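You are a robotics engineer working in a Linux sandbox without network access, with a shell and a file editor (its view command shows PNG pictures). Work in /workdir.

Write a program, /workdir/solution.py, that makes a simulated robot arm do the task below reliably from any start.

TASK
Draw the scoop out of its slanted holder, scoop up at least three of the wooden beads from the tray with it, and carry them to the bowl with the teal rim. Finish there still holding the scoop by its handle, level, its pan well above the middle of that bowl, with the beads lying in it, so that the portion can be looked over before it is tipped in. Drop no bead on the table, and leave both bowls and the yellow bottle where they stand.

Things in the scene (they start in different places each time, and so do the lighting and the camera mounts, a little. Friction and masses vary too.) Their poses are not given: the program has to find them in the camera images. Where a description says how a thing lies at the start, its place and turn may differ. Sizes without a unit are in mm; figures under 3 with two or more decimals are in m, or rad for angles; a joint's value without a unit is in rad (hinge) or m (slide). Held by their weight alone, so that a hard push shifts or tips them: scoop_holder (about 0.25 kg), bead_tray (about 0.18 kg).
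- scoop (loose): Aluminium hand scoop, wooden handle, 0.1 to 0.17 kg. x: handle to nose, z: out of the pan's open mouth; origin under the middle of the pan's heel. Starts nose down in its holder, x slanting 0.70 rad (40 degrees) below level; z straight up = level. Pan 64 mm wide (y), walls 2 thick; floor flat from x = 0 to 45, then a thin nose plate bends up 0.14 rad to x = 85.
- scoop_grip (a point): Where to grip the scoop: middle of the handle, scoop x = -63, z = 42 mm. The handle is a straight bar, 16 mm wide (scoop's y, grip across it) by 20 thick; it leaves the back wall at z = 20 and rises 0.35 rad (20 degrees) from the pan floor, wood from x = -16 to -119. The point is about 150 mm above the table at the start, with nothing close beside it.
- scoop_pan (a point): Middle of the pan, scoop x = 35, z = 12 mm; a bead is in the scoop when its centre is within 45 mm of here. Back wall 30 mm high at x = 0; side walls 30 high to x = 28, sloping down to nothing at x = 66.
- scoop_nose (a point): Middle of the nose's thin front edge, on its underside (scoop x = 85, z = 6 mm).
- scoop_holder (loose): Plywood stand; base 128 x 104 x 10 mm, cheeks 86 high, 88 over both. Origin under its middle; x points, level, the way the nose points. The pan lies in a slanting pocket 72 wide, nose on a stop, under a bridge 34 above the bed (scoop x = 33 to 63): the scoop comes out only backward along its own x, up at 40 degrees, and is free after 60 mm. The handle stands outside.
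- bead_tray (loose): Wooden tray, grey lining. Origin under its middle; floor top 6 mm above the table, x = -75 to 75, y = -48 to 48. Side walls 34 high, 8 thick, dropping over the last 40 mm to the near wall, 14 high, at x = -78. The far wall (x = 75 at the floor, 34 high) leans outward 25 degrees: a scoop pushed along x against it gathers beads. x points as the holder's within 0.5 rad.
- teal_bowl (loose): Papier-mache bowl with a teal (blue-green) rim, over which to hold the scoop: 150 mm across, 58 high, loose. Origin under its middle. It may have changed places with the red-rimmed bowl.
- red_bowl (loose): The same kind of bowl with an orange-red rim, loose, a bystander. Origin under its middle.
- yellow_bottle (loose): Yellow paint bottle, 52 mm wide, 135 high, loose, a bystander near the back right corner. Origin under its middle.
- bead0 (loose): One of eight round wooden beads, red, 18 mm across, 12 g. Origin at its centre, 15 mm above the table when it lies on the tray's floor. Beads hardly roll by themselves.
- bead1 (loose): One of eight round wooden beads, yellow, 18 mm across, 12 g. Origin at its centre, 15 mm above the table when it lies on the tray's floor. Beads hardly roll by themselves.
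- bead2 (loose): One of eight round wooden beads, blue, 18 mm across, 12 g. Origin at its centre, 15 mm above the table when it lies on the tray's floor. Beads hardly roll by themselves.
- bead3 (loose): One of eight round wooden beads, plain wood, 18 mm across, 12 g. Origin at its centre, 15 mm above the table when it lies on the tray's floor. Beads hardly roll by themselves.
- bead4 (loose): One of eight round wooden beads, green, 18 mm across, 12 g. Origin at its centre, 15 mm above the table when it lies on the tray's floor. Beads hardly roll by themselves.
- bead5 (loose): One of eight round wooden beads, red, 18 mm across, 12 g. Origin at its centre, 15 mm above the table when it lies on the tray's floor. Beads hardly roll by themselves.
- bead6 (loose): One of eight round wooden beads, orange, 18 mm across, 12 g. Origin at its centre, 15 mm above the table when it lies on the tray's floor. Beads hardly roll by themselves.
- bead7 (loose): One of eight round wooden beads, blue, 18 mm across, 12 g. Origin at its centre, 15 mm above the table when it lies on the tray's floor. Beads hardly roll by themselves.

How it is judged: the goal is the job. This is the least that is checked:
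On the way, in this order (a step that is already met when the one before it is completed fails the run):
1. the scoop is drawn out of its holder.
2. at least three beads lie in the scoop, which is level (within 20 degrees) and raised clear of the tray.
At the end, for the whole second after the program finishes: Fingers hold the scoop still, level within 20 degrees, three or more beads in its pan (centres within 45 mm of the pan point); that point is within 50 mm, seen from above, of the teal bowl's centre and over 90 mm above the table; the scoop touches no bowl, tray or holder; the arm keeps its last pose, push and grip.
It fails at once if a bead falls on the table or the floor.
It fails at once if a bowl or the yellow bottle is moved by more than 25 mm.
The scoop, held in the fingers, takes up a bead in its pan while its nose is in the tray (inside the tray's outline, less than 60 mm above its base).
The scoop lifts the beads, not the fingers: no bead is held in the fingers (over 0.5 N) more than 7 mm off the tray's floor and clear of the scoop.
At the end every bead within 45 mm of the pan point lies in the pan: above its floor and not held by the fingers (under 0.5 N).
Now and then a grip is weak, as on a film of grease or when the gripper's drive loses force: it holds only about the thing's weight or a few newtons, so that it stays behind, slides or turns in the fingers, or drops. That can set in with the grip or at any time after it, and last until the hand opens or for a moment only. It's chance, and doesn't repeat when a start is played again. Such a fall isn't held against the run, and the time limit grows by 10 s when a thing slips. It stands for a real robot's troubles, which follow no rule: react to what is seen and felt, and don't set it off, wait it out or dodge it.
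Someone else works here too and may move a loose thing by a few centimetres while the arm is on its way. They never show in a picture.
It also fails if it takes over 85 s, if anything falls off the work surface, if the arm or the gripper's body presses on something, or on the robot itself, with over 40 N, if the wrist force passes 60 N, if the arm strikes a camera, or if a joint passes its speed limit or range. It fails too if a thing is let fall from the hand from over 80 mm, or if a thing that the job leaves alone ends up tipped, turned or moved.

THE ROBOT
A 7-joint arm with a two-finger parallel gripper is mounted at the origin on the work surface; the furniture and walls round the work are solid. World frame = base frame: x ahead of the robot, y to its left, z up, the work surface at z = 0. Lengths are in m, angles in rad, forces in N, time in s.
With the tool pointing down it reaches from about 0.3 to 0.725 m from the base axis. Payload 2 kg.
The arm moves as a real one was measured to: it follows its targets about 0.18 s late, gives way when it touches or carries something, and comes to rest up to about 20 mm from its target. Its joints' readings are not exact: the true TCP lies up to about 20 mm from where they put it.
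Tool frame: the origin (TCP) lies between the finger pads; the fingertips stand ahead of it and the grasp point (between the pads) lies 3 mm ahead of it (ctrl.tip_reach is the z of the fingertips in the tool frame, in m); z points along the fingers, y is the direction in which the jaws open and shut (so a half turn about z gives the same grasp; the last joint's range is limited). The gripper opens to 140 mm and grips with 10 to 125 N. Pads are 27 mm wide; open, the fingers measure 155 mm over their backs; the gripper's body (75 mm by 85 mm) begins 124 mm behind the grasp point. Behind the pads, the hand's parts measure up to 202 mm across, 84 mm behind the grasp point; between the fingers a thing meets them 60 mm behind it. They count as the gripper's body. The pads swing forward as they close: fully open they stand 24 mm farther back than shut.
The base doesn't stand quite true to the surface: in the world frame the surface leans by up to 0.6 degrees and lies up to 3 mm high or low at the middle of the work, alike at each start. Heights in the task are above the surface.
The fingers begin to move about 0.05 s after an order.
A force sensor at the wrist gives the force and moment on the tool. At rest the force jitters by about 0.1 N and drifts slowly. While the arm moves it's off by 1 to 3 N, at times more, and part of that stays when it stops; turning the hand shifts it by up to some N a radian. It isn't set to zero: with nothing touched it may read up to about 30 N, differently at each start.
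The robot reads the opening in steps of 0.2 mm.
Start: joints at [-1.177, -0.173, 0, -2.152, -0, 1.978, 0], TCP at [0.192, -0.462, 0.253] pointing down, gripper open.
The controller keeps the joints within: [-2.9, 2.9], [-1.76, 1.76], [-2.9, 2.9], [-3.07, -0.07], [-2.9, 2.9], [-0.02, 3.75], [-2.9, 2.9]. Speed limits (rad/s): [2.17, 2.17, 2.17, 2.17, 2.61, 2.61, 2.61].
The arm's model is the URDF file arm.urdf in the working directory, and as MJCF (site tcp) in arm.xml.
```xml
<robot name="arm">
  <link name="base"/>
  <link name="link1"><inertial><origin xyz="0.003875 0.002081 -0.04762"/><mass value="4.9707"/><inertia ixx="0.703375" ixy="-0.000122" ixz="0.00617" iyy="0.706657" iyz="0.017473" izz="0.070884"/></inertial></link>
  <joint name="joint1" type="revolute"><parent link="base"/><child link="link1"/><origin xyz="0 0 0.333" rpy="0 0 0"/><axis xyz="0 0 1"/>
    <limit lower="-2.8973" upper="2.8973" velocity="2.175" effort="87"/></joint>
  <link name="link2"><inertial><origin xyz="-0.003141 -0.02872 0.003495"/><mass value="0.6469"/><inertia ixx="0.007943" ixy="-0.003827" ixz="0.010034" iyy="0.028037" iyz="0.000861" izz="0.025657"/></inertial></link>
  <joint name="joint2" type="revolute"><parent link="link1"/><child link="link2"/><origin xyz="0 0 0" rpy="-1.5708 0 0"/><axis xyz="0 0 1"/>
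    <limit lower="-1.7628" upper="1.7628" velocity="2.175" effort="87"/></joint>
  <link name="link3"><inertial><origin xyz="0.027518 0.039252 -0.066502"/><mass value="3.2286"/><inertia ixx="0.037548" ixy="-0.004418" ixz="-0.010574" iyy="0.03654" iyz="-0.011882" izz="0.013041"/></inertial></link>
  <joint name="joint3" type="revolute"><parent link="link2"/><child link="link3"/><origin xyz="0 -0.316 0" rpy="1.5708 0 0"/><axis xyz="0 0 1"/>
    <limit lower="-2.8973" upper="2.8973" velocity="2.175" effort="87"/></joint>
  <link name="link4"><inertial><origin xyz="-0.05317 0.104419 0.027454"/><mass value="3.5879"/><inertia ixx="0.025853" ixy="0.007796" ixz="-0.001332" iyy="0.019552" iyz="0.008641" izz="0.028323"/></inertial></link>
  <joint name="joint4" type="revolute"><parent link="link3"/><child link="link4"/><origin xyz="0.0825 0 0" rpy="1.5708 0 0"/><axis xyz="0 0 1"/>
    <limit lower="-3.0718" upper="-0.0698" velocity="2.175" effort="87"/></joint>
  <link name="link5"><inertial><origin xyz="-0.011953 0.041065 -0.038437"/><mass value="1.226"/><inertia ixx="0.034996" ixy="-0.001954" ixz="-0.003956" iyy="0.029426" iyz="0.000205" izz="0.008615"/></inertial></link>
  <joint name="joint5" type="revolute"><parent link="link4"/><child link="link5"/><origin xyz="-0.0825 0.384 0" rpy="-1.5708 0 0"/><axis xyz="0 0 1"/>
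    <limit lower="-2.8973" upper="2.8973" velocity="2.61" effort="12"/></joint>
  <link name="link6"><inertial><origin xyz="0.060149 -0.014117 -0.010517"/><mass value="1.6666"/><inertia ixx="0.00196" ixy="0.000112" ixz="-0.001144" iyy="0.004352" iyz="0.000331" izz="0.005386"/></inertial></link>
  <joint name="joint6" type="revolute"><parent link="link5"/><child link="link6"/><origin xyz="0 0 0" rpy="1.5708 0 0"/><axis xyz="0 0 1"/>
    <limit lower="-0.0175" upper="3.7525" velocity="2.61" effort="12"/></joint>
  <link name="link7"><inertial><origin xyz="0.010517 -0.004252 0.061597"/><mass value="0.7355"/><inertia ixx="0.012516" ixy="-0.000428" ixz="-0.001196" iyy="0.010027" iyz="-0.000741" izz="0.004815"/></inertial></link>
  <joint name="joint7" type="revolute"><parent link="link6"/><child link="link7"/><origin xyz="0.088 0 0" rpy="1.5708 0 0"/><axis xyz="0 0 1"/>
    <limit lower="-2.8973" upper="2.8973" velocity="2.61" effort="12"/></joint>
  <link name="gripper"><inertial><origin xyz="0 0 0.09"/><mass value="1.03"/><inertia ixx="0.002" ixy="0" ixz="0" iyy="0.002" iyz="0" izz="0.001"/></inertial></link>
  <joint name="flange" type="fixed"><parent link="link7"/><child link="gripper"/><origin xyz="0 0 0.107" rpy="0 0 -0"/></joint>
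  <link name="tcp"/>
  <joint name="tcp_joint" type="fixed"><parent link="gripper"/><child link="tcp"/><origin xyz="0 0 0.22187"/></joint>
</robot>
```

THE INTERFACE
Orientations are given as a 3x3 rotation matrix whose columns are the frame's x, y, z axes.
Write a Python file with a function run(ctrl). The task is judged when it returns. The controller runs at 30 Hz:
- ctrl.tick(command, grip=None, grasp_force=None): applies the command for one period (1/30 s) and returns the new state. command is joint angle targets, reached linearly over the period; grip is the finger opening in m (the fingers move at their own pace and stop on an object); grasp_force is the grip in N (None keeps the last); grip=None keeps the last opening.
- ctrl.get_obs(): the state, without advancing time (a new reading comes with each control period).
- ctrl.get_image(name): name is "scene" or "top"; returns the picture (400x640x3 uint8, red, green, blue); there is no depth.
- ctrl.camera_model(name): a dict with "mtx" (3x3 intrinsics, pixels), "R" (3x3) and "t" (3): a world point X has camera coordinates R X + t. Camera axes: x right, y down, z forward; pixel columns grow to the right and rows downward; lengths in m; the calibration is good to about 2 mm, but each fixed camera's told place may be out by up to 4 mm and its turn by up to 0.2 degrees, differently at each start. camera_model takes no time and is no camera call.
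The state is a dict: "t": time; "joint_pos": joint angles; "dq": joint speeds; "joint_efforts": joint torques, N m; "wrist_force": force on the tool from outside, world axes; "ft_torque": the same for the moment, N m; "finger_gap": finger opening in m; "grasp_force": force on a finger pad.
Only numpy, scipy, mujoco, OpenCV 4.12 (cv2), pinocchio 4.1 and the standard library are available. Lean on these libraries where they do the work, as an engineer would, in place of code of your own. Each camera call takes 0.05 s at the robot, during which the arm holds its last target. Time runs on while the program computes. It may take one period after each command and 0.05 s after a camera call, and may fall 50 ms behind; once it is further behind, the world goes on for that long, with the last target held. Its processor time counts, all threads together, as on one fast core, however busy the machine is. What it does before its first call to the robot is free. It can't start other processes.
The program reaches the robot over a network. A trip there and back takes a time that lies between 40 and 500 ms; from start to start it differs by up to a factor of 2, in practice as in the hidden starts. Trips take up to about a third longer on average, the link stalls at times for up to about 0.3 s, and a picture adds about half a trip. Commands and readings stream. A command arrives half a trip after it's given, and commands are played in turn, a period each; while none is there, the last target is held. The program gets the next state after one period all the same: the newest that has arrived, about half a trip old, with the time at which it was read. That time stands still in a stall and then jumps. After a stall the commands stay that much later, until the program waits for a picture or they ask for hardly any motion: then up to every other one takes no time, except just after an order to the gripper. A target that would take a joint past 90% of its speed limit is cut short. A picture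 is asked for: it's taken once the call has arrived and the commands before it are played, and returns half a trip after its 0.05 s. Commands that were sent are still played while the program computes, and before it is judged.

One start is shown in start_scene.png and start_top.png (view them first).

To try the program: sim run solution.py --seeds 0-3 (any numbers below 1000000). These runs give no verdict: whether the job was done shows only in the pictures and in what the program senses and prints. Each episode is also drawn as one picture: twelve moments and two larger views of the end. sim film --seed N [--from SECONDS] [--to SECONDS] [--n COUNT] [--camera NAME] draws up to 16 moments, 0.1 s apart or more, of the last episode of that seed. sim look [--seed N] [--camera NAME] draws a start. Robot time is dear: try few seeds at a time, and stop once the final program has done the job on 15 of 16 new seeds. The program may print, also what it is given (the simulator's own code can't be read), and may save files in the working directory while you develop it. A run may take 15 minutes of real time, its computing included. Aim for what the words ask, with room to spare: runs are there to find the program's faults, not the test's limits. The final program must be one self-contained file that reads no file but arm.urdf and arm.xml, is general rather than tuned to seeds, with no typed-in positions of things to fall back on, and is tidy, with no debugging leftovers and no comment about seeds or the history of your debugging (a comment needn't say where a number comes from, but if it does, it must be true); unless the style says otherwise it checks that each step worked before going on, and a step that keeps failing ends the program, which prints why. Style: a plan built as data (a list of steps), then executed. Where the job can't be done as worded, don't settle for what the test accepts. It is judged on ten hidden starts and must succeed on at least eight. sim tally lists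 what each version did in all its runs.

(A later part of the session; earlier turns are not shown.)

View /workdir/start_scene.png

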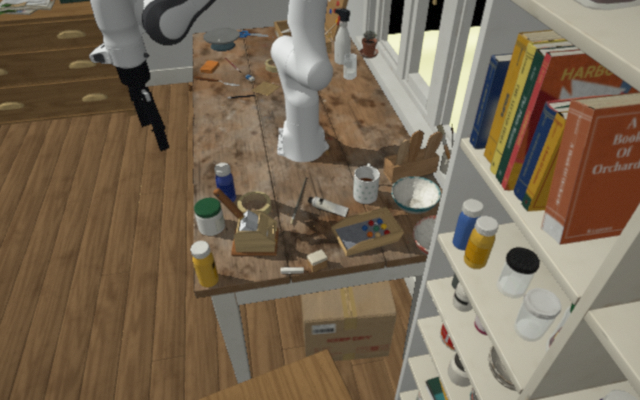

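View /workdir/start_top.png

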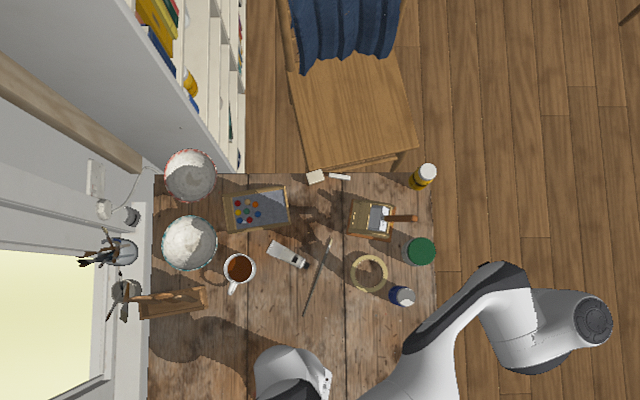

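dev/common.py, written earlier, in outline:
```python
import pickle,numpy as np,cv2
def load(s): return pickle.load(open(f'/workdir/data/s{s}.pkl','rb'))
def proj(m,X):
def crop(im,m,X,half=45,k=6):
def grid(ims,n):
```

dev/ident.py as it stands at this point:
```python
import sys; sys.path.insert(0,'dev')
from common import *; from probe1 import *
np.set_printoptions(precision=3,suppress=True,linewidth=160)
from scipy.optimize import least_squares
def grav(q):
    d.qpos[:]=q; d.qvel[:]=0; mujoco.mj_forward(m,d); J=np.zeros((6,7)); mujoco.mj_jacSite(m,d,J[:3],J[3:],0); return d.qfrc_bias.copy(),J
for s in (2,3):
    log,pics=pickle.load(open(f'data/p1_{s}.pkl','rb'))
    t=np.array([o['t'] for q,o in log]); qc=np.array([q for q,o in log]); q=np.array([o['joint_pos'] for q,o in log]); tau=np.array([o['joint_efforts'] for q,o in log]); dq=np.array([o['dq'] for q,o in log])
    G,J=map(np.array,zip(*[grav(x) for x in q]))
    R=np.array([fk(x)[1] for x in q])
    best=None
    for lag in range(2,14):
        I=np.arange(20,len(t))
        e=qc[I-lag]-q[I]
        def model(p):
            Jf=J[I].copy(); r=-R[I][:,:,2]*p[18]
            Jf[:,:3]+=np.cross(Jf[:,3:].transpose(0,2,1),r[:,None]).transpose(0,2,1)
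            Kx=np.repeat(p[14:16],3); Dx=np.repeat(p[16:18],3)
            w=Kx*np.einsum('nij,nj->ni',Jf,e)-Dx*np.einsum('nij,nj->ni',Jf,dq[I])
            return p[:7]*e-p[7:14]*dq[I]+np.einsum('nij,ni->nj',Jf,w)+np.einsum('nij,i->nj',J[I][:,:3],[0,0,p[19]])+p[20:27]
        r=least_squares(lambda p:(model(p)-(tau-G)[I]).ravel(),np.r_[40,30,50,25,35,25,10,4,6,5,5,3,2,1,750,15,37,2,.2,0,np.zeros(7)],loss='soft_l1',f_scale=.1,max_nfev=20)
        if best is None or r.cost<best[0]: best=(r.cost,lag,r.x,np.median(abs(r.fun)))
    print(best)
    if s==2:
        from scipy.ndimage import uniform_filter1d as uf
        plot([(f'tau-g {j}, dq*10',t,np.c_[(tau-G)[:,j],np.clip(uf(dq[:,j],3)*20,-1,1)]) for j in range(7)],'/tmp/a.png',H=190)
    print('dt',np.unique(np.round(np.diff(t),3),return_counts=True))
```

```bash
cd /workdir; mkdir -p src; cat > src/a_geometry.py <<'E'
"""Draw the scoop from its holder, scoop beads from the tray and hold them over the teal bowl.

Shape models of the things and of the fingers are fitted to both cameras' pictures. One
estimate holds their poses together with the errors of the joint readings and of the cameras,
so that the hand is placed relative to what is seen. PLAN, at the end, lists the steps.
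"""
from collections import Counter, namedtuple

import cv2
import mujoco
import numpy as np
from scipy.spatial import ConvexHull

cv2.setNumThreads(1)

MM = 1e-3
PERIOD = 1 / 30


class Failed(Exception):
    """A step did not work; `resume` names the step to go on from, if not the planned one."""

    def __init__(self, why, resume=None):
        super().__init__(why)
        self.resume = resume


# ---------------------------------------------------------------- poses (4 x 4 matrices)

def pose(position=(0, 0, 0), rotvec=(0, 0, 0)):
    T = np.eye(4)
    T[:3, :3] = cv2.Rodrigues(np.array(rotvec, float))[0]
    T[:3, 3] = position
    return T


def aimed(position, yaw=0.0, pitch=0.0):
    """A frame whose x axis has the heading `yaw` and points `pitch` below level."""
    return pose(position, (0, 0, yaw)) @ pose(rotvec=(0, pitch, 0))


def inverse(T):
    return np.linalg.inv(T)


def apply(T, points):
    return np.asarray(points) @ T[:3, :3].T + T[:3, 3]


def difference(A, B):
    """The shift and the turn, in world axes, that lead from A to B."""
    return np.r_[B[:3, 3] - A[:3, 3], Rotation.from_matrix(B[:3, :3] @ A[:3, :3].T).as_rotvec()]


def shifted(T, shift=(0, 0, 0), turn=(0, 0, 0)):
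    """T moved by `shift` and turned about its own origin, both in world axes."""
    return pose(T[:3, 3] + shift, turn) @ pose(-T[:3, 3]) @ T


def yaw_of(T):
    return np.arctan2(-T[0, 1], T[1, 1])


def pitch_of(T):
    return np.arctan2(-T[2, 0], T[2, 2])


# ---------------------------------------------------------------- shapes (convex parts, in mm)

BLACK, ORANGE, GREY, WOOD, WHITE, TEAL, ARM = range(7)

GRIP = pose((-63 * MM, 0, 42 * MM))
PAN = pose((35 * MM, 0, 12 * MM))
NOSE = pose((85 * MM, 0, 6 * MM))
HANDLE_WIDTH = 16 * MM
HOLDER_SLANT = 0.70
SEATED = aimed((-38 * MM, 0, 77 * MM), pitch=HOLDER_SLANT)
TRAY_FLOOR = 6 * MM
TRAY_END = 75 * MM
WALL_HEIGHT = 28 * MM
WALL_LEAN = np.radians(25)
BEAD_RADIUS = 9 * MM


def prism(profile, y0, y1, frame=np.eye(4)):
    return apply(frame, MM * np.array([(x, y, z) for x, z in profile for y in (y0, y1)]))


def box(x0, x1, y0, y1, z0, z1, frame=np.eye(4)):
    return prism([(x0, z0), (x1, z0), (x1, z1), (x0, z1)], y0, y1, frame)


def both_sides(material, points):
    return [(material, points), (material, points * (1, -1, 1))]


HANDLE_ROOT = aimed((0, 0, 20 * MM), pitch=0.35)
FINGER = [(BLACK, box(-12.5, 12.5, 0, 7, -2, 22)), (BLACK, box(-13, 13, 0, 12, -36, -2))]
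LINKAGE = np.vstack([box(-20, 20, -4, 42, -37, -36), box(-22, 22, -20, 62, -135, -90)])
SHAPES = {
    "scoop": [
        (GREY, box(0, 45, -32, 32, 0, 2)),
        (GREY, prism([(45, 0), (85, 5.6), (85, 6.8), (45, 2)], -32, 32)),
        (GREY, box(-2, 0, -32, 32, 0, 30)),
        *both_sides(GREY, prism([(0, 0), (45, 0), (66, 3), (66, 5), (28, 30), (0, 30)], 30, 32)),
        (GREY, box(-11, 0, -5, 5, -6, 6, HANDLE_ROOT)),
        (ORANGE, box(-126, -11, -8, 8, -10, 10, HANDLE_ROOT))],
    "holder": [
        (ORANGE, box(-64, 64, -52, 52, 0, 10)),
        *both_sides(WOOD, prism([(-55, 10), (58, 10), (58, 46), (10, 86), (-55, 86)], 36, 44)),
        (WOOD, box(-14, 94, -36, 36, -8, 0, SEATED)),
        (WOOD, box(33, 63, -36, 36, 34, 40, SEATED)),
        (WOOD, box(86, 94, -36, 36, 0, 36, SEATED))],
    "tray": [
        (GREY, box(-75, 75, -48, 48, 0, 6)),
        *both_sides(WOOD, prism([(-81, 6), (82, 6), (95, 34), (-40, 34), (-81, 14)], 48, 56)),
        (WOOD, box(-81, -75, -48, 48, 6, 14)),
        (WOOD, prism([(75, 6), (82, 6), (95, 34), (88, 34)], -48, 48))],
    "left": [*FINGER, (ARM, LINKAGE)],
    "right": [*FINGER, (ARM, LINKAGE)],
}
FINGERS = ("left", "right")

# The arm's outline as capsules (body, from, to, radius; in m), to tell what it hides.
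ARM_CAPSULES = [
    ("link3", (0, 0, -.25), (0, 0, -.07), .065), ("link3", (0, 0, -.07), (.0825, .04, 0), .06),
    ("link4", (0, 0, -.06), (0, 0, .06), .06), ("link4", (0, 0, .03), (-.0825, .1, 0), .06),
    ("link5", (0, 0, -.28), (0, 0, -.21), .06), ("link5", (0, .04, -.2), (0, .085, -.08), .045),
    ("link5", (0, .085, -.08), (0, .075, 0), .054), ("link6", (0, 0, -.08), (0, 0, .01), .054),
    ("link6", (0, 0, 0), (.088, 0, 0), .054), ("link7", (0, 0, -.05), (0, 0, .09), .054),
    ("gripper", (0, 0, 0), (0, 0, .07), .045)]


def edge_points(parts, spacing=5 * MM):
    """Points along the parts' edges: position, direction, the two faces' normals, material."""
    rows = []
    for material, points in parts:
        hull = ConvexHull(points)
        normals = hull.equations[:, :3]
        for face, neighbours in enumerate(hull.neighbors):
            for corner, other in enumerate(neighbours):
                if material == ARM or other < face or normals[face] @ normals[other] > 0.999:
                    continue
                a, b = points[np.delete(hull.simplices[face], corner)]
                length = np.linalg.norm(b - a)
                count = round(length / spacing)
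                rows += [(a + (b - a) * (k + 0.5) / count, (b - a) / length,
                          normals[face], normals[other], material) for k in range(count)]
    return [np.array(column) for column in zip(*rows)]


EDGES = {name: edge_points(parts) for name, parts in SHAPES.items()}


class Model:
    """The arm and the shapes in MuJoCo, for kinematics and for casting rays."""

    def __init__(self):
        spec = mujoco.MjSpec.from_file("arm.xml")
        materials = {}
        for k, (link, a, b, radius) in enumerate(ARM_CAPSULES):
            spec.body(link).add_geom(name=f"arm{k}", type=mujoco.mjtGeom.mjGEOM_CAPSULE,
                                     fromto=a + b, size=(radius, 0, 0))
            materials[f"arm{k}"] = ARM
        for name, parts in SHAPES.items():
            body = spec.worldbody.add_body(name=name, mocap=True)
            for k, (material, points) in enumerate(parts):
                part = f"{name}{k}"
                spec.add_mesh(name=part, uservert=points.ravel())
                body.add_geom(name=part, type=mujoco.mjtGeom.mjGEOM_MESH, meshname=part)
                materials[part] = material
        self.m = spec.compile()
        self.d = mujoco.MjData(self.m)
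        # The last entry stands for a ray that meets nothing: the table and the floor are wood.
        self.material = np.array([materials[self.m.geom(k).name] for k in range(self.m.ngeom)] + [WOOD])

    def tool(self, q):
        self.d.qpos[:] = q
        mujoco.mj_kinematics(self.m, self.d)
        T = np.eye(4)
        T[:3, :3] = self.d.site_xmat[0].reshape(3, 3)
        T[:3, 3] = self.d.site_xpos[0]
        return T

    def jacobian(self, point=None):
        """Of a point of the hand (the flange by default), at the joints last given to tool()."""
        hand = self.m.site_bodyid[0]
        J = np.zeros((6, 7))
        mujoco.mj_comPos(self.m, self.d)
        mujoco.mj_jac(self.m, self.d, J[:3], J[3:], self.d.xpos[hand] if point is None else point, hand)
        return J

    def arrange(self, q, poses):
        """Places the arm and the shapes; shapes without a pose go out of the way."""
        for name in SHAPES:
            T = poses.get(name, pose((0, 0, -10)))
            k = self.m.body(name).mocapid[0]
            self.d.mocap_pos[k] = T[:3, 3]
            mujoco.mju_mat2Quat(self.d.mocap_quat[k], T[:3, :3].ravel())
        self.tool(q)
        mujoco.mj_comPos(self.m, self.d)

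    def cast(self, origin, directions):
        """The material that each ray meets first, and its distance (negative for none)."""
        count = len(directions)
        geom, distance = np.full(count, -1, np.int32), np.zeros(count)
        unit = directions / np.linalg.norm(directions, axis=1, keepdims=True)
        mujoco.mj_multiRay(self.m, self.d, np.array(origin, float), unit.ravel(), None, True, -1,
                           geom, distance, None, count, 5.0)
        return self.material[geom], distance
E
sed -i 's/^from scipy.spatial import ConvexHull/from scipy.spatial import ConvexHull\nfrom scipy.spatial.transform import Rotation/' src/a_geometry.py
cat > src/b_vision.py <<'E'


# ---------------------------------------------------------------- pictures

def ramp(value, zero, one):
    return np.clip((value - zero) / (one - zero), 0, 1)


class View:
    """A picture as maps that shadows hardly change, with the robot's state when it was taken."""

    def __init__(self, name, image, camera, obs):
        self.name = name
        self.K = camera["mtx"]
        self.told = np.eye(4)
        self.told[:3, :3], self.told[:3, 3] = camera["R"], camera["t"]
        self.q, self.gap = obs["joint_pos"], obs["finger_gap"]
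        r, g, b = cv2.split(image.astype(np.float32))
        self.bright = bright = np.maximum(np.maximum(r, g), b)
        r, g, b = np.log(r + 8), np.log(g + 8), np.log(b + 8)
        self.warm, self.green = warm, green = r - b, g - (r + b) / 2
        lit = ramp(bright, 22, 36) * ramp(np.abs(green - 0.03), 0.2, 0.13)
        # `match`: how much a pixel looks like a material. `level`: rises into that material.
        self.match = {
            BLACK: ramp(bright, 55, 30),
            ORANGE: lit * ramp(warm, 0.52, 0.72) * ramp(warm, 1.5, 1.25),
            GREY: lit * ramp(warm, 0.2, 0.02) * ramp(warm, -0.4, -0.25),
            WOOD: lit * ramp(warm, 0.15, 0.3) * ramp(warm, 0.85, 0.65),
            WHITE: lit * ramp(warm, 0.35, 0.22) * ramp(bright, 50, 80),
            TEAL: ramp(green - warm, 0.02, 0.2) * ramp(green, 0.0, 0.05)}
        self.level = {BLACK: np.minimum(bright, 130) / -40,
                      ORANGE: np.clip(warm, -0.2, 1.1) / 0.2,
                      GREY: np.clip(warm, -0.2, 0.9) / -0.28}


def lookup(image, pixels):
    return cv2.remap(image, pixels.astype(np.float32), None, cv2.INTER_LINEAR,
                     borderMode=cv2.BORDER_REPLICATE)


def project(P, points):
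    h = np.asarray(points) @ P[:, :3].T + P[:, 3]
    return h[..., :2] / h[..., 2:]


def rays(P, pixels):
    """The camera's place and the directions in which it sees the pixels."""
    back = np.linalg.inv(P[:, :3])
    return -back @ P[:, 3], np.c_[pixels, np.ones(len(pixels))] @ back.T


class Outline(namedtuple("Outline", "view body points pixels normals materials")):
    """A shape's visible colour boundaries in a view; the normals point out of the materials."""

    def response(self, offsets):
        """How strongly the picture shows each boundary at pixel offsets (points x offsets x 2)."""
        at = self.pixels[:, None] + offsets
        result = np.zeros(at.shape[:2], np.float32)
        for material in set(self.materials):
            k = self.materials == material
            p, n, level = at[k], self.normals[k, None], self.view.level[material]
            step = lookup(level, p - 0.8 * n) - lookup(level, p + 0.8 * n)
            result[k] = np.maximum(step, 0) * lookup(self.view.match[material], p - 1.3 * n)
        return result

    def best_shift(self, reach):
        """The shift of the whole outline that fits the picture best, and its score."""
        span = np.arange(-reach, reach + 1)
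        shifts = np.stack(np.meshgrid(span, span), -1).reshape(-1, 2)
        score = np.minimum(self.response(shifts[None]), 1).sum(0)
        best = np.argmax(score * (1 - 0.1 * (shifts ** 2).sum(1) / max(reach, 1) ** 2))
        return shifts[best], score[best]

    def find(self, shift):
        """Where the boundaries lie near their shifted places, and how clearly they show."""
        steps = np.arange(-2.5, 2.6, 0.25)
        response = self.response(shift + steps[:, None] * self.normals[:, None])
        best = np.argmax(response * np.exp(-steps ** 2 / 16), axis=1)
        peak = response * (np.abs(steps - steps[best, None]) <= 1)
        peak = np.maximum(peak - 0.6 * peak.max(1, keepdims=True), 0) + 1e-9
        along = peak @ steps / peak.sum(1)
        strength = response[np.arange(len(best)), best]
        return self.pixels + shift + along[:, None] * self.normals, ramp(strength, 0.25, 0.7)


# ---------------------------------------------------------------- the estimate

# Blocks of the estimate, with their standard deviations before anything is seen (m, rad).
PRIOR = {
    "joints": [0.012] * 7,
    "hand": [1 * MM] * 3,
    "top": [2.5 * MM] * 3 + [0.002] * 3,
    "scene": [2.5 * MM] * 3 + [0.002] * 3,
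    "table": [2 * MM, 0.006, 0.006],
    "holder": [20 * MM, 20 * MM, 0.2],
    "tray": [20 * MM, 20 * MM, 0.2],
    "scoop": [1 * MM, 2 * MM, 1 * MM, 0.01, 0.01, 0.02],
}
ENDS = np.cumsum([len(sigma) for sigma in PRIOR.values()])
BLOCK = {name: slice(end - len(sigma), end) for (name, sigma), end in zip(PRIOR.items(), ENDS)}
WORK_MIDDLE = np.array([0.45, 0.0, 0.0])
WORK_AREA = ((0.15, -0.5), (0.75, 0.5))
EDGE_SIGMA = 1.5  # pixels; far over the scatter, since neighbouring points err alike


class World:
    """A Gaussian estimate of where things are and of how the robot and the cameras err."""

    def __init__(self, model):
        self.model = model
        self.x = np.zeros(ENDS[-1])
        self.cov = np.diag(np.concatenate(list(PRIOR.values())) ** 2)
        self.scoop_parent, self.scoop_base = "holder", SEATED

    def reset(self, block, value=None, sigma=None):
        """Forgets what was known about a block."""
        k = BLOCK[block]
        if value is not None:
            self.x[k] = value
        self.cov[k], self.cov[:, k] = 0, 0
        self.cov[k, k] = np.diag(np.square(PRIOR[block] if sigma is None else sigma))

    def loosen(self, block, sigma):
        k = BLOCK[block]
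        self.cov[k, k] += np.diag(np.square(sigma))

    def attach_scoop(self, parent, base, sigma):
        self.scoop_parent, self.scoop_base = parent, base
        self.reset("scoop", 0, sigma)

    def table(self):
        height, *lean = self.x[BLOCK["table"]]
        return pose(WORK_MIDDLE + (0, 0, height), (*lean, 0)) @ pose(-WORK_MIDDLE)

    def standing(self, name):
        x, y, yaw = self.x[BLOCK[name]]
        return self.table() @ pose((x, y, 0), (0, 0, yaw))

    def joints(self, q):
        return q + self.x[BLOCK["joints"]]

    def hand(self, q):
        T = self.model.tool(self.joints(q))
        T[:3, 3] += self.x[BLOCK["hand"]]
        return T

    def scoop_in_parent(self):
        play = self.x[BLOCK["scoop"]]
        return self.scoop_base @ GRIP @ pose(play[:3], play[3:]) @ inverse(GRIP)

    def poses(self, q, gap=HANDLE_WIDTH):
        hand = self.hand(q)
        # The pads ride on links 100 mm long, and so draw back as they open.
        swing = 0.1 - np.sqrt(0.1 ** 2 - (gap / 2 - 4 * MM) ** 2)
        poses = {"hand": hand, "table": self.table(),
                 "holder": self.standing("holder"), "tray": self.standing("tray"),
                 "left": hand @ pose((0, gap / 2, -swing)),
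                 "right": hand @ pose((0, -gap / 2, -swing), (0, 0, np.pi))}
        poses["scoop"] = poses[self.scoop_parent] @ self.scoop_in_parent()
        return poses

    def camera(self, view):
        error = self.x[BLOCK[view.name]]
        return view.K @ (pose(error[:3], error[3:]) @ view.told)[:3]

    def outlines(self, view, bodies):
        poses, P = self.poses(view.q, view.gap), self.camera(view)
        self.model.arrange(self.joints(view.q), poses)
        eye = rays(P, np.zeros((1, 2)))[0]
        found = []
        for body in bodies:
            T = poses[body]
            local_eye = apply(inverse(T), eye)
            points, along, face_a, face_b, own = EDGES[body]
            sight = points - local_eye
            k = (sight * face_a).sum(1) * (sight * face_b).sum(1) < 0
            points, along, outward, own = points[k], along[k], (face_a + face_b)[k], own[k]
            pixels = project(P, apply(T, points))
            tangents = project(P, apply(T, points + MM * along)) - pixels
            normals = tangents[:, ::-1] * (1, -1) / np.linalg.norm(tangents, axis=1, keepdims=True)
            outward = project(P, apply(T, points + MM * outward)) - pixels
            normals *= np.sign((normals * outward).sum(1, keepdims=True))
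            probes = np.vstack([pixels + step * normals for step in (-1.0, 0.3, 1.5)])
            materials, distances = self.model.cast(*rays(P, probes))
            inner, near, outer = materials.reshape(3, -1)
            in_front = distances[:len(points)] > np.linalg.norm(points - local_eye, axis=1) - 12 * MM
            telling = np.minimum(inner, outer)
            k = (inner == own) & in_front & (near == outer) & (outer != inner) & (outer != ARM) & (telling < WOOD)
            normals[telling != inner] *= -1
            if k.sum() >= 4:
                found.append(Outline(view, body, points[k], pixels[k], normals[k], telling[k]))
        return found

    def solve(self, residuals, weights, prior):
        """One robust step toward zero residuals (in units of sigma); returns the new covariance."""
        x = self.x.copy()
        r = residuals()
        J = np.zeros((len(r), len(x)))
        for k in range(len(x)):
            self.x[k] += 1e-5
            J[:, k] = (residuals() - r) / 1e-5
            self.x[k] = x[k]
        information = np.linalg.inv(self.cov)
        w = weights
        for _ in range(5):
            H = information + J.T @ (w[:, None] * J)
            step = np.linalg.solve(H, information @ (prior - x) - J.T @ (w * r))
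            w = weights / (1 + (2 * (r + J @ step)) ** 2)
        self.x = x + step
        return np.linalg.inv(H)

    def measure(self, residuals):
        """Takes in a measurement other than a picture."""
        self.cov = self.solve(residuals, np.ones(len(residuals())), self.x.copy())

    def fit(self, views, reach, rounds=3):
        """Fits the bodies in `reach`, each first sought within its number of pixels.

        Returns for each the share of its visible outline that the pictures confirm.
        """
        prior, cov = self.x.copy(), self.cov
        support = dict.fromkeys(reach, 0.0)
        for turn in range(rounds):
            outlines = [outline for view in views for outline in self.outlines(view, reach)]
            if not outlines:
                break
            found = []
            for outline in outlines:
                whole = outline
                if outline.body in FINGERS:
                    pair = [o[2:] for o in outlines if o.view is outline.view and o.body in FINGERS]
                    whole = Outline(*outline[:2], *map(np.concatenate, zip(*pair)))
                found.append(outline.find(whole.best_shift(0 if turn else reach[outline.body])[0]))

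            def residuals():
                seen = {view: (self.camera(view), self.poses(view.q, view.gap)) for view in views}
                errors = [(project(seen[o.view][0] @ seen[o.view][1][o.body], o.points) - at) * o.normals
                          for o, (at, _) in zip(outlines, found)]
                return np.vstack(errors).sum(1) / EDGE_SIGMA

            weights = np.concatenate([weight for _, weight in found])
            cov = self.solve(residuals, weights, prior)
            agrees = weights * (np.abs(residuals()) * EDGE_SIGMA < 1)
            owner = np.concatenate([[o.body] * len(o.points) for o in outlines])
            support.update({body: agrees[owner == body].mean() for body in set(owner)})
        self.cov = cov
        return support

    def search(self, views, probes, yaws, cell=6 * MM, area=WORK_AREA):
        """The place and heading on the table at which points of known materials match best."""
        low, high = np.array(area)
        size = tuple(((high - low) / cell).astype(int))
        share = Counter(material for material, _ in probes)
        cameras = [(view, self.camera(view) @ self.table()) for view in views]
        best = (-1.0, None)
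        for yaw in yaws:
            turned = pose((*low, 0), (0, 0, yaw))
            score = np.zeros(size[::-1], np.float32)
            for view, P in cameras:
                for material, point in probes:
                    H = np.c_[P[:, :2] * cell, P @ turned @ np.r_[point, 1]]
                    score += cv2.warpPerspective(view.match[material], H, size,
                                                 flags=cv2.INTER_LINEAR | cv2.WARP_INVERSE_MAP) / share[material]
            _, top, _, at = cv2.minMaxLoc(score / (len(share) * len(views)))
            if top > best[0]:
                best = (top, (*(low + cell * np.array(at)), yaw))
        return best


def probes(material, points, frame=np.eye(4)):
    return [(material, point) for point in apply(frame, MM * np.array(points, float))]


def ring(radius, height, count):
    angles = np.arange(count) * 2 * np.pi / count
    return [(radius * np.cos(angle), radius * np.sin(angle), height) for angle in angles]


def handle_probes(frame):
    return probes(ORANGE, [(x, 0, 0) for x in range(-115, -20, 18)], frame @ HANDLE_ROOT)


HOLDER_PROBES = (
    handle_probes(SEATED)
    + probes(GREY, [(x, y, 15) for x in (3, 18) for y in (-20, 0, 20)], SEATED)
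    + probes(WOOD, [(x, y, 40) for x in (42, 58, 85) for y in (-24, 24)], SEATED))
TRAY_PROBES = (
    probes(GREY, [(x, y, 6) for x in (-66, -40, -15, 25, 66) for y in (-39, 0, 39)])
    + probes(WOOD, [(x, y, 28) for x in (-60, 0, 60) for y in (-56, 56)]
             + [(x, y, 14) for x in (-84, 86) for y in (-35, 0, 35)]))
BOWL_PROBES = probes(TEAL, ring(73.5, 56, 36)) + probes(WHITE, ring(58, 45, 12))
E
cat > dev/build.sh <<'E'
cd /workdir; cat src/*.py > solution.py
E
cat >> dev/common.py <<'E'
def overlay(S,W,view,img,bodies,X,half=45,k=6):
    P=W.camera(view); u=S.project(P,X); x0,y0=int(u[0])-half,int(u[1])-half
    p=cv2.copyMakeBorder(img,200,200,200,200,0)
    c=np.ascontiguousarray(cv2.resize(p[y0+200:y0+200+2*half,x0+200:x0+200+2*half,::-1],None,fx=k,fy=k,interpolation=cv2.INTER_CUBIC))
    f=lambda uv:tuple(((np.asarray(uv)-[x0,y0]+.5)*k-.5).round().astype(int))
    for o in W.outlines(view,bodies):
        at,w=o.find(np.zeros(2))
        for a,b,ww in zip(o.pixels,at,w):
            if ww>.3: cv2.line(c,f(a),f(b),(0,255,255),1)
            cv2.circle(c,f(a),1,(0,255,0) if ww>.3 else (0,0,255),-1)
    return c
E
cat > dev/t1.py <<'E'
import sys,time; sys.path[:0]=['dev','.']
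from common import *; import solution as S
np.set_printoptions(precision=1,suppress=True,linewidth=200)
M=S.Model(); obs={'joint_pos':np.array([-1.177,-0.173,0,-2.152,0,1.978,0]),'finger_gap':.14}
ims=[];ims2=[];X=[]
for s in range(24):
    d=load(s); t0=time.process_time(); W=S.World(M)
    V=[S.View(c,d[c],d[c+'_cam'],obs) for c in('top','scene')]; t1=time.process_time()
    a,h=W.search(V,S.HOLDER_PROBES,np.arange(0,6.28,.15)); W.reset('holder',h)
    b,t=W.search(V[:1],S.TRAY_PROBES,h[2]+np.arange(-.7,.71,.1)); W.reset('tray',t)
    c,bw=W.search(V[:1],S.BOWL_PROBES,[0],3e-3); t2=time.process_time()
    W.reset('scoop',0,[.01,.003,.01,.01,.02,.02])
    sup=W.fit(V,{'holder':5,'scoop':5,'tray':5},4); t3=time.process_time()
    x=lambda n:W.x[S.BLOCK[n]]*1e3
    print(s,'%.2f %.2f %.2f'%(a,b,c),' '.join('%.2f'%v for v in sup.values()),x('holder'),x('holder')-np.array(h)*1e3,x('tray'),x('tray')-np.array(t)*1e3,np.array(bw[:2])*1e3,x('scoop'),x('table'))
    X.append(W.x.copy())
    if s in(2,7,14,20):
        for v in V:
            ims.append(overlay(S,W,v,d[v.name],['holder','scoop'],S.apply(W.standing('holder'),[-.03,0,.09]),40,6))
            ims.append(overlay(S,W,v,d[v.name],['tray'],W.standing('tray')[:3,3],40,6))
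print(t1-t0,t2-t1,t3-t2)
X=np.array(X)*1e3
for n in ('scoop','table','top','scene'): print(n,X[:,S.BLOCK[n]].mean(0),X[:,S.BLOCK[n]].std(0))
cv2.imwrite('/tmp/a.png',grid(ims,4))
E
sh dev/build.sh; export OPENBLAS_NUM_THREADS=1; python dev/t1.py
```

View /tmp/a.png

```text
0 0.93 0.96 0.77 0.81 0.52 0.74 [ 502.5 -291.6 1553.3] [  4.5 -13.6 -96.7] [ 445.6   81.8 1433.8] [-4.4  5.8 83.8] [543. 286.] [  4.2   0.1  -4.5   0.4 -18.8  -5. ] [-0.5 -3.7  1.7]
1 0.94 0.96 0.72 0.79 0.84 0.81 [ 419.7 -213.2 1889.2] [-6.3 -1.2 89.2] [ 446.5   49.6 1592.7] [ 2.5 -2.4 -7.3] [384. 244.] [ 2.7  0.5 -2.3  0.7 -4.2 -7.7] [-2.5 -4.1 -0.9]
2 0.99 0.96 0.76 0.84 0.63 0.77 [ 447.8 -234.  1425.1] [  3.8  -4.  -74.9] [ 440.1   26.8 1254.2] [-3.9  4.8 54.2] [375. 259.] [ 4.1  0.6 -1.1 -1.5 -6.7 -6.2] [-1.7 -4.9  0.7]
3 0.95 0.97 0.75 0.67 0.76 0.75 [ 450.8 -200.3 2079.9] [ -5.2  -6.3 129.9] [ 465.2   99.2 1324.9] [ 3.2  5.2 74.9] [354. 283.] [ 2.7  0.4  0.9  0.1  1.1 -7.7] [-1.5 -3.8 -1.4]
4 0.99 0.97 0.77 0.80 0.65 0.82 [ 478.9 -204.6 1308.1] [  10.9   -4.6 -191.9] [ 446.2  109.1 1610.7] [-3.8  3.1 10.7] [378. 313.] [ 3.6  0.9 -1.1 -1.1 -9.  -8.3] [-1.3 -3.6  2.2]
5 0.98 0.95 0.77 0.70 0.54 0.69 [ 468.1 -195.1 1544. ] [-5.9 -7.1 44. ] [ 446.    62.9 1238.4] [-4.  -1.1 38.4] [540. 292.] [ 4.2  1.1 -2.  -1.4 -7.6 -5.8] [-1.3 -2.8  0.8]
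6 0.96 0.96 0.74 0.78 0.69 0.85 [ 434.2 -205.2 1799.5] [ 2.2 -5.2 -0.5] [ 461.9   80.5 2094.5] [-0.1  4.5 -5.5] [387. 304.] [  1.2   1.1  -1.   -1.1  -9.  -13. ] [-1.4 -6.6  0.9]
7 0.98 0.93 0.76 0.65 0.45 0.77 [ 436.3 -197.2 1133. ] [  4.3  -3.2 -67. ] [ 454.3   94.9 1667.8] [-1.7  0.9 67.8] [381. 301.] [  4.1   0.6  -4.3  -1.  -13.5 -10.3] [-1.  -6.6  1.8]
8 0.96 0.90 0.72 0.73 0.61 0.77 [ 448.8 -166.8 1791.7] [-1.2 -2.8 -8.3] [ 426.6   72.1 1475.1] [  0.6   2.1 -24.9] [543. 292.] [ 2.5  0.6 -1.8  0.2 -9.2 -9.6] [-2.2 -3.1 -2. ]
9 0.97 0.96 0.72 0.74 0.68 0.82 [ 438.9 -201.3 1814.7] [ 0.9 -1.3 14.7] [ 467.9   96.  1848.2] [-6.1  2.  48.2] [351. 316.] [  1.8   1.2  -0.9  -1.4  -6.5 -12.2] [-0.7 -4.5  0.8]
10 0.98 0.96 0.73 0.73 0.61 0.74 [ 430.9 -231.  1425.9] [  4.9  -7.  -74.1] [ 484.5  107.9 1476.4] [ -1.5   7.9 -23.6] [543. 295.] [ 2.9  0.6 -1.4 -1.6 -3.9 -7.1] [-1.3 -6.8  1.2]
11 0.97 0.96 0.75 0.81 0.59 0.71 [ 442.8 -184.6 1605.1] [  4.8  -2.6 -44.9] [ 449.3   99.3 1883.2] [-0.7  5.3 33.2] [528. 283.] [  2.9   0.6   0.7  -0.9 -11.8  -7.6] [-1.4 -7.6 -0.3]
12 0.99 0.96 0.76 0.68 0.64 0.81 [ 437.4 -184.1 1496.8] [  11.4   -2.1 -153.2] [ 458.6   90.3 1650.9] [-3.4  2.3  0.9] [363. 298.] [  3.1   0.9  -0.5  -1.9  -4.8 -10.5] [-1.6 -6.1  1.3]
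13 0.97 0.99 0.76 0.72 0.59 0.83 [ 479.4 -177.7 1425.2] [ -0.6  -7.7 -74.8] [ 457.4   70.6 1842.4] [  1.4   0.6 -57.6] [387. 307.] [  2.8   1.4  -1.1  -1.7  -5.5 -10.1] [-0.9 -5.8  1.6]
14 0.85 0.97 0.73 0.54 0.68 0.74 [ 459.7 -192.2 2217.6] [ -2.3  -4.2 117.6] [ 442.4   80.  1399.1] [ 4.4 -2.  -0.9] [381. 307.] [ 2.9 -0.1 -0.9 -0.2 -4.5 -3.6] [-1.4 -0.7 -2.2]
15 0.97 0.96 0.74 0.77 0.59 0.76 [ 467.7 -179.9 1297. ] [ -0.3  -3.9 -53. ] [ 469.4   95.3 1819.1] [ 1.4  1.3 69.1] [537. 289.] [  3.2   1.3  -1.1  -1.7  -7.6 -12.1] [-1.3 -7.6  4.1]
16 0.93 0.94 0.78 0.78 0.74 0.80 [ 433.7 -206.3 1819.4] [-10.3  -0.3 169.4] [ 422.2   89.7 1653.7] [2.2 7.7 3.7] [384. 313.] [  1.4   0.7  -1.4  -0.1  -7.2 -13.9] [-1.8 -4.  -0.6]
17 0.96 0.97 0.71 0.75 0.68 0.78 [ 438.8 -191.1 1801.3] [ 0.8 -3.1  1.3] [ 465.1   59.1 1313.6] [ 3.1  1.1 13.6] [537. 289.] [ 2.1  0.5 -2.4  0.  -7.3 -7.6] [-2.6 -4.8  0.1]
18 0.98 0.98 0.75 0.76 0.58 0.80 [ 451.5 -197.7 1356.7] [ 1.5 -3.7  6.7] [ 470.2   75.3 1852.3] [ 2.2 -0.7  2.3] [387. 307.] [  3.8   0.8  -1.7  -1.3 -10.5  -8.3] [-1.6 -6.9  1.4]
19 0.98 0.97 0.72 0.80 0.60 0.79 [ 449.4 -168.6 1300.2] [  11.4   -4.6 -199.8] [ 433.3   99.2 1702.5] [-4.7 -0.8  2.5] [384. 319.] [  3.1   1.5  -0.7  -1.6  -6.7 -10.5] [-0.5 -5.2  2.7]
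20 0.84 0.95 0.77 0.72 0.69 0.79 [ 439.7 -235.1 1946.2] [ -4.3  -5.1 146.2] [ 454.8   56.5 1837.5] [-1.2  4.5 37.5] [537. 280.] [ 1.1 -0.7  1.2  2.  -1.8  4.5] [-1.5 -4.2 -1.8]
21 0.97 0.94 0.74 0.83 0.61 0.81 [ 429.5 -186.4 1325.5] [   9.5   -4.4 -174.5] [ 440.7   75.  1527.2] [-3.3  5.  27.2] [387. 331.] [  3.1   0.7  -1.   -2.1  -4.2 -12.5] [-1.  -5.3  1.4]
22 0.94 0.94 0.76 0.66 0.56 0.74 [ 442.4 -203.8 1781.1] [  10.4   -3.8 -168.9] [ 427.1   98.6 1453.6] [-4.9  4.6  3.6] [384. 307.] [  2.3   0.9  -0.4  -0.8  -8.8 -11.9] [-0.9 -2.5 -1.4]
23 0.99 0.96 0.73 0.76 0.63 0.70 [ 436.9 -200.8  983. ] [  4.9  -6.8 -67. ] [ 473.2   79.  1742. ] [-0.8  3.  -8. ] [381. 280.] [  3.1   1.4   0.7  -1.4   1.3 -10.7] [-1.5 -5.3  2. ]
0.054871386999998606 0.7538844510000011 0.3240077879999994
scoop [ 2.9  0.7 -1.2 -0.8 -7.  -8.6] [0.9 0.5 1.3 1.  4.2 3.8]
table [-1.4 -4.8  0.6] [0.5 1.7 1.6]
top [ 0.1  0.1  1.4  0.2  0.5 -0.1] [0.8 0.7 0.4 0.6 0.7 0.2]
scene [ 0.1  0.5  0.6 -0.1 -0.   0.2] [0.8 0.9 0.4 0.8 0.7 0.2]
```

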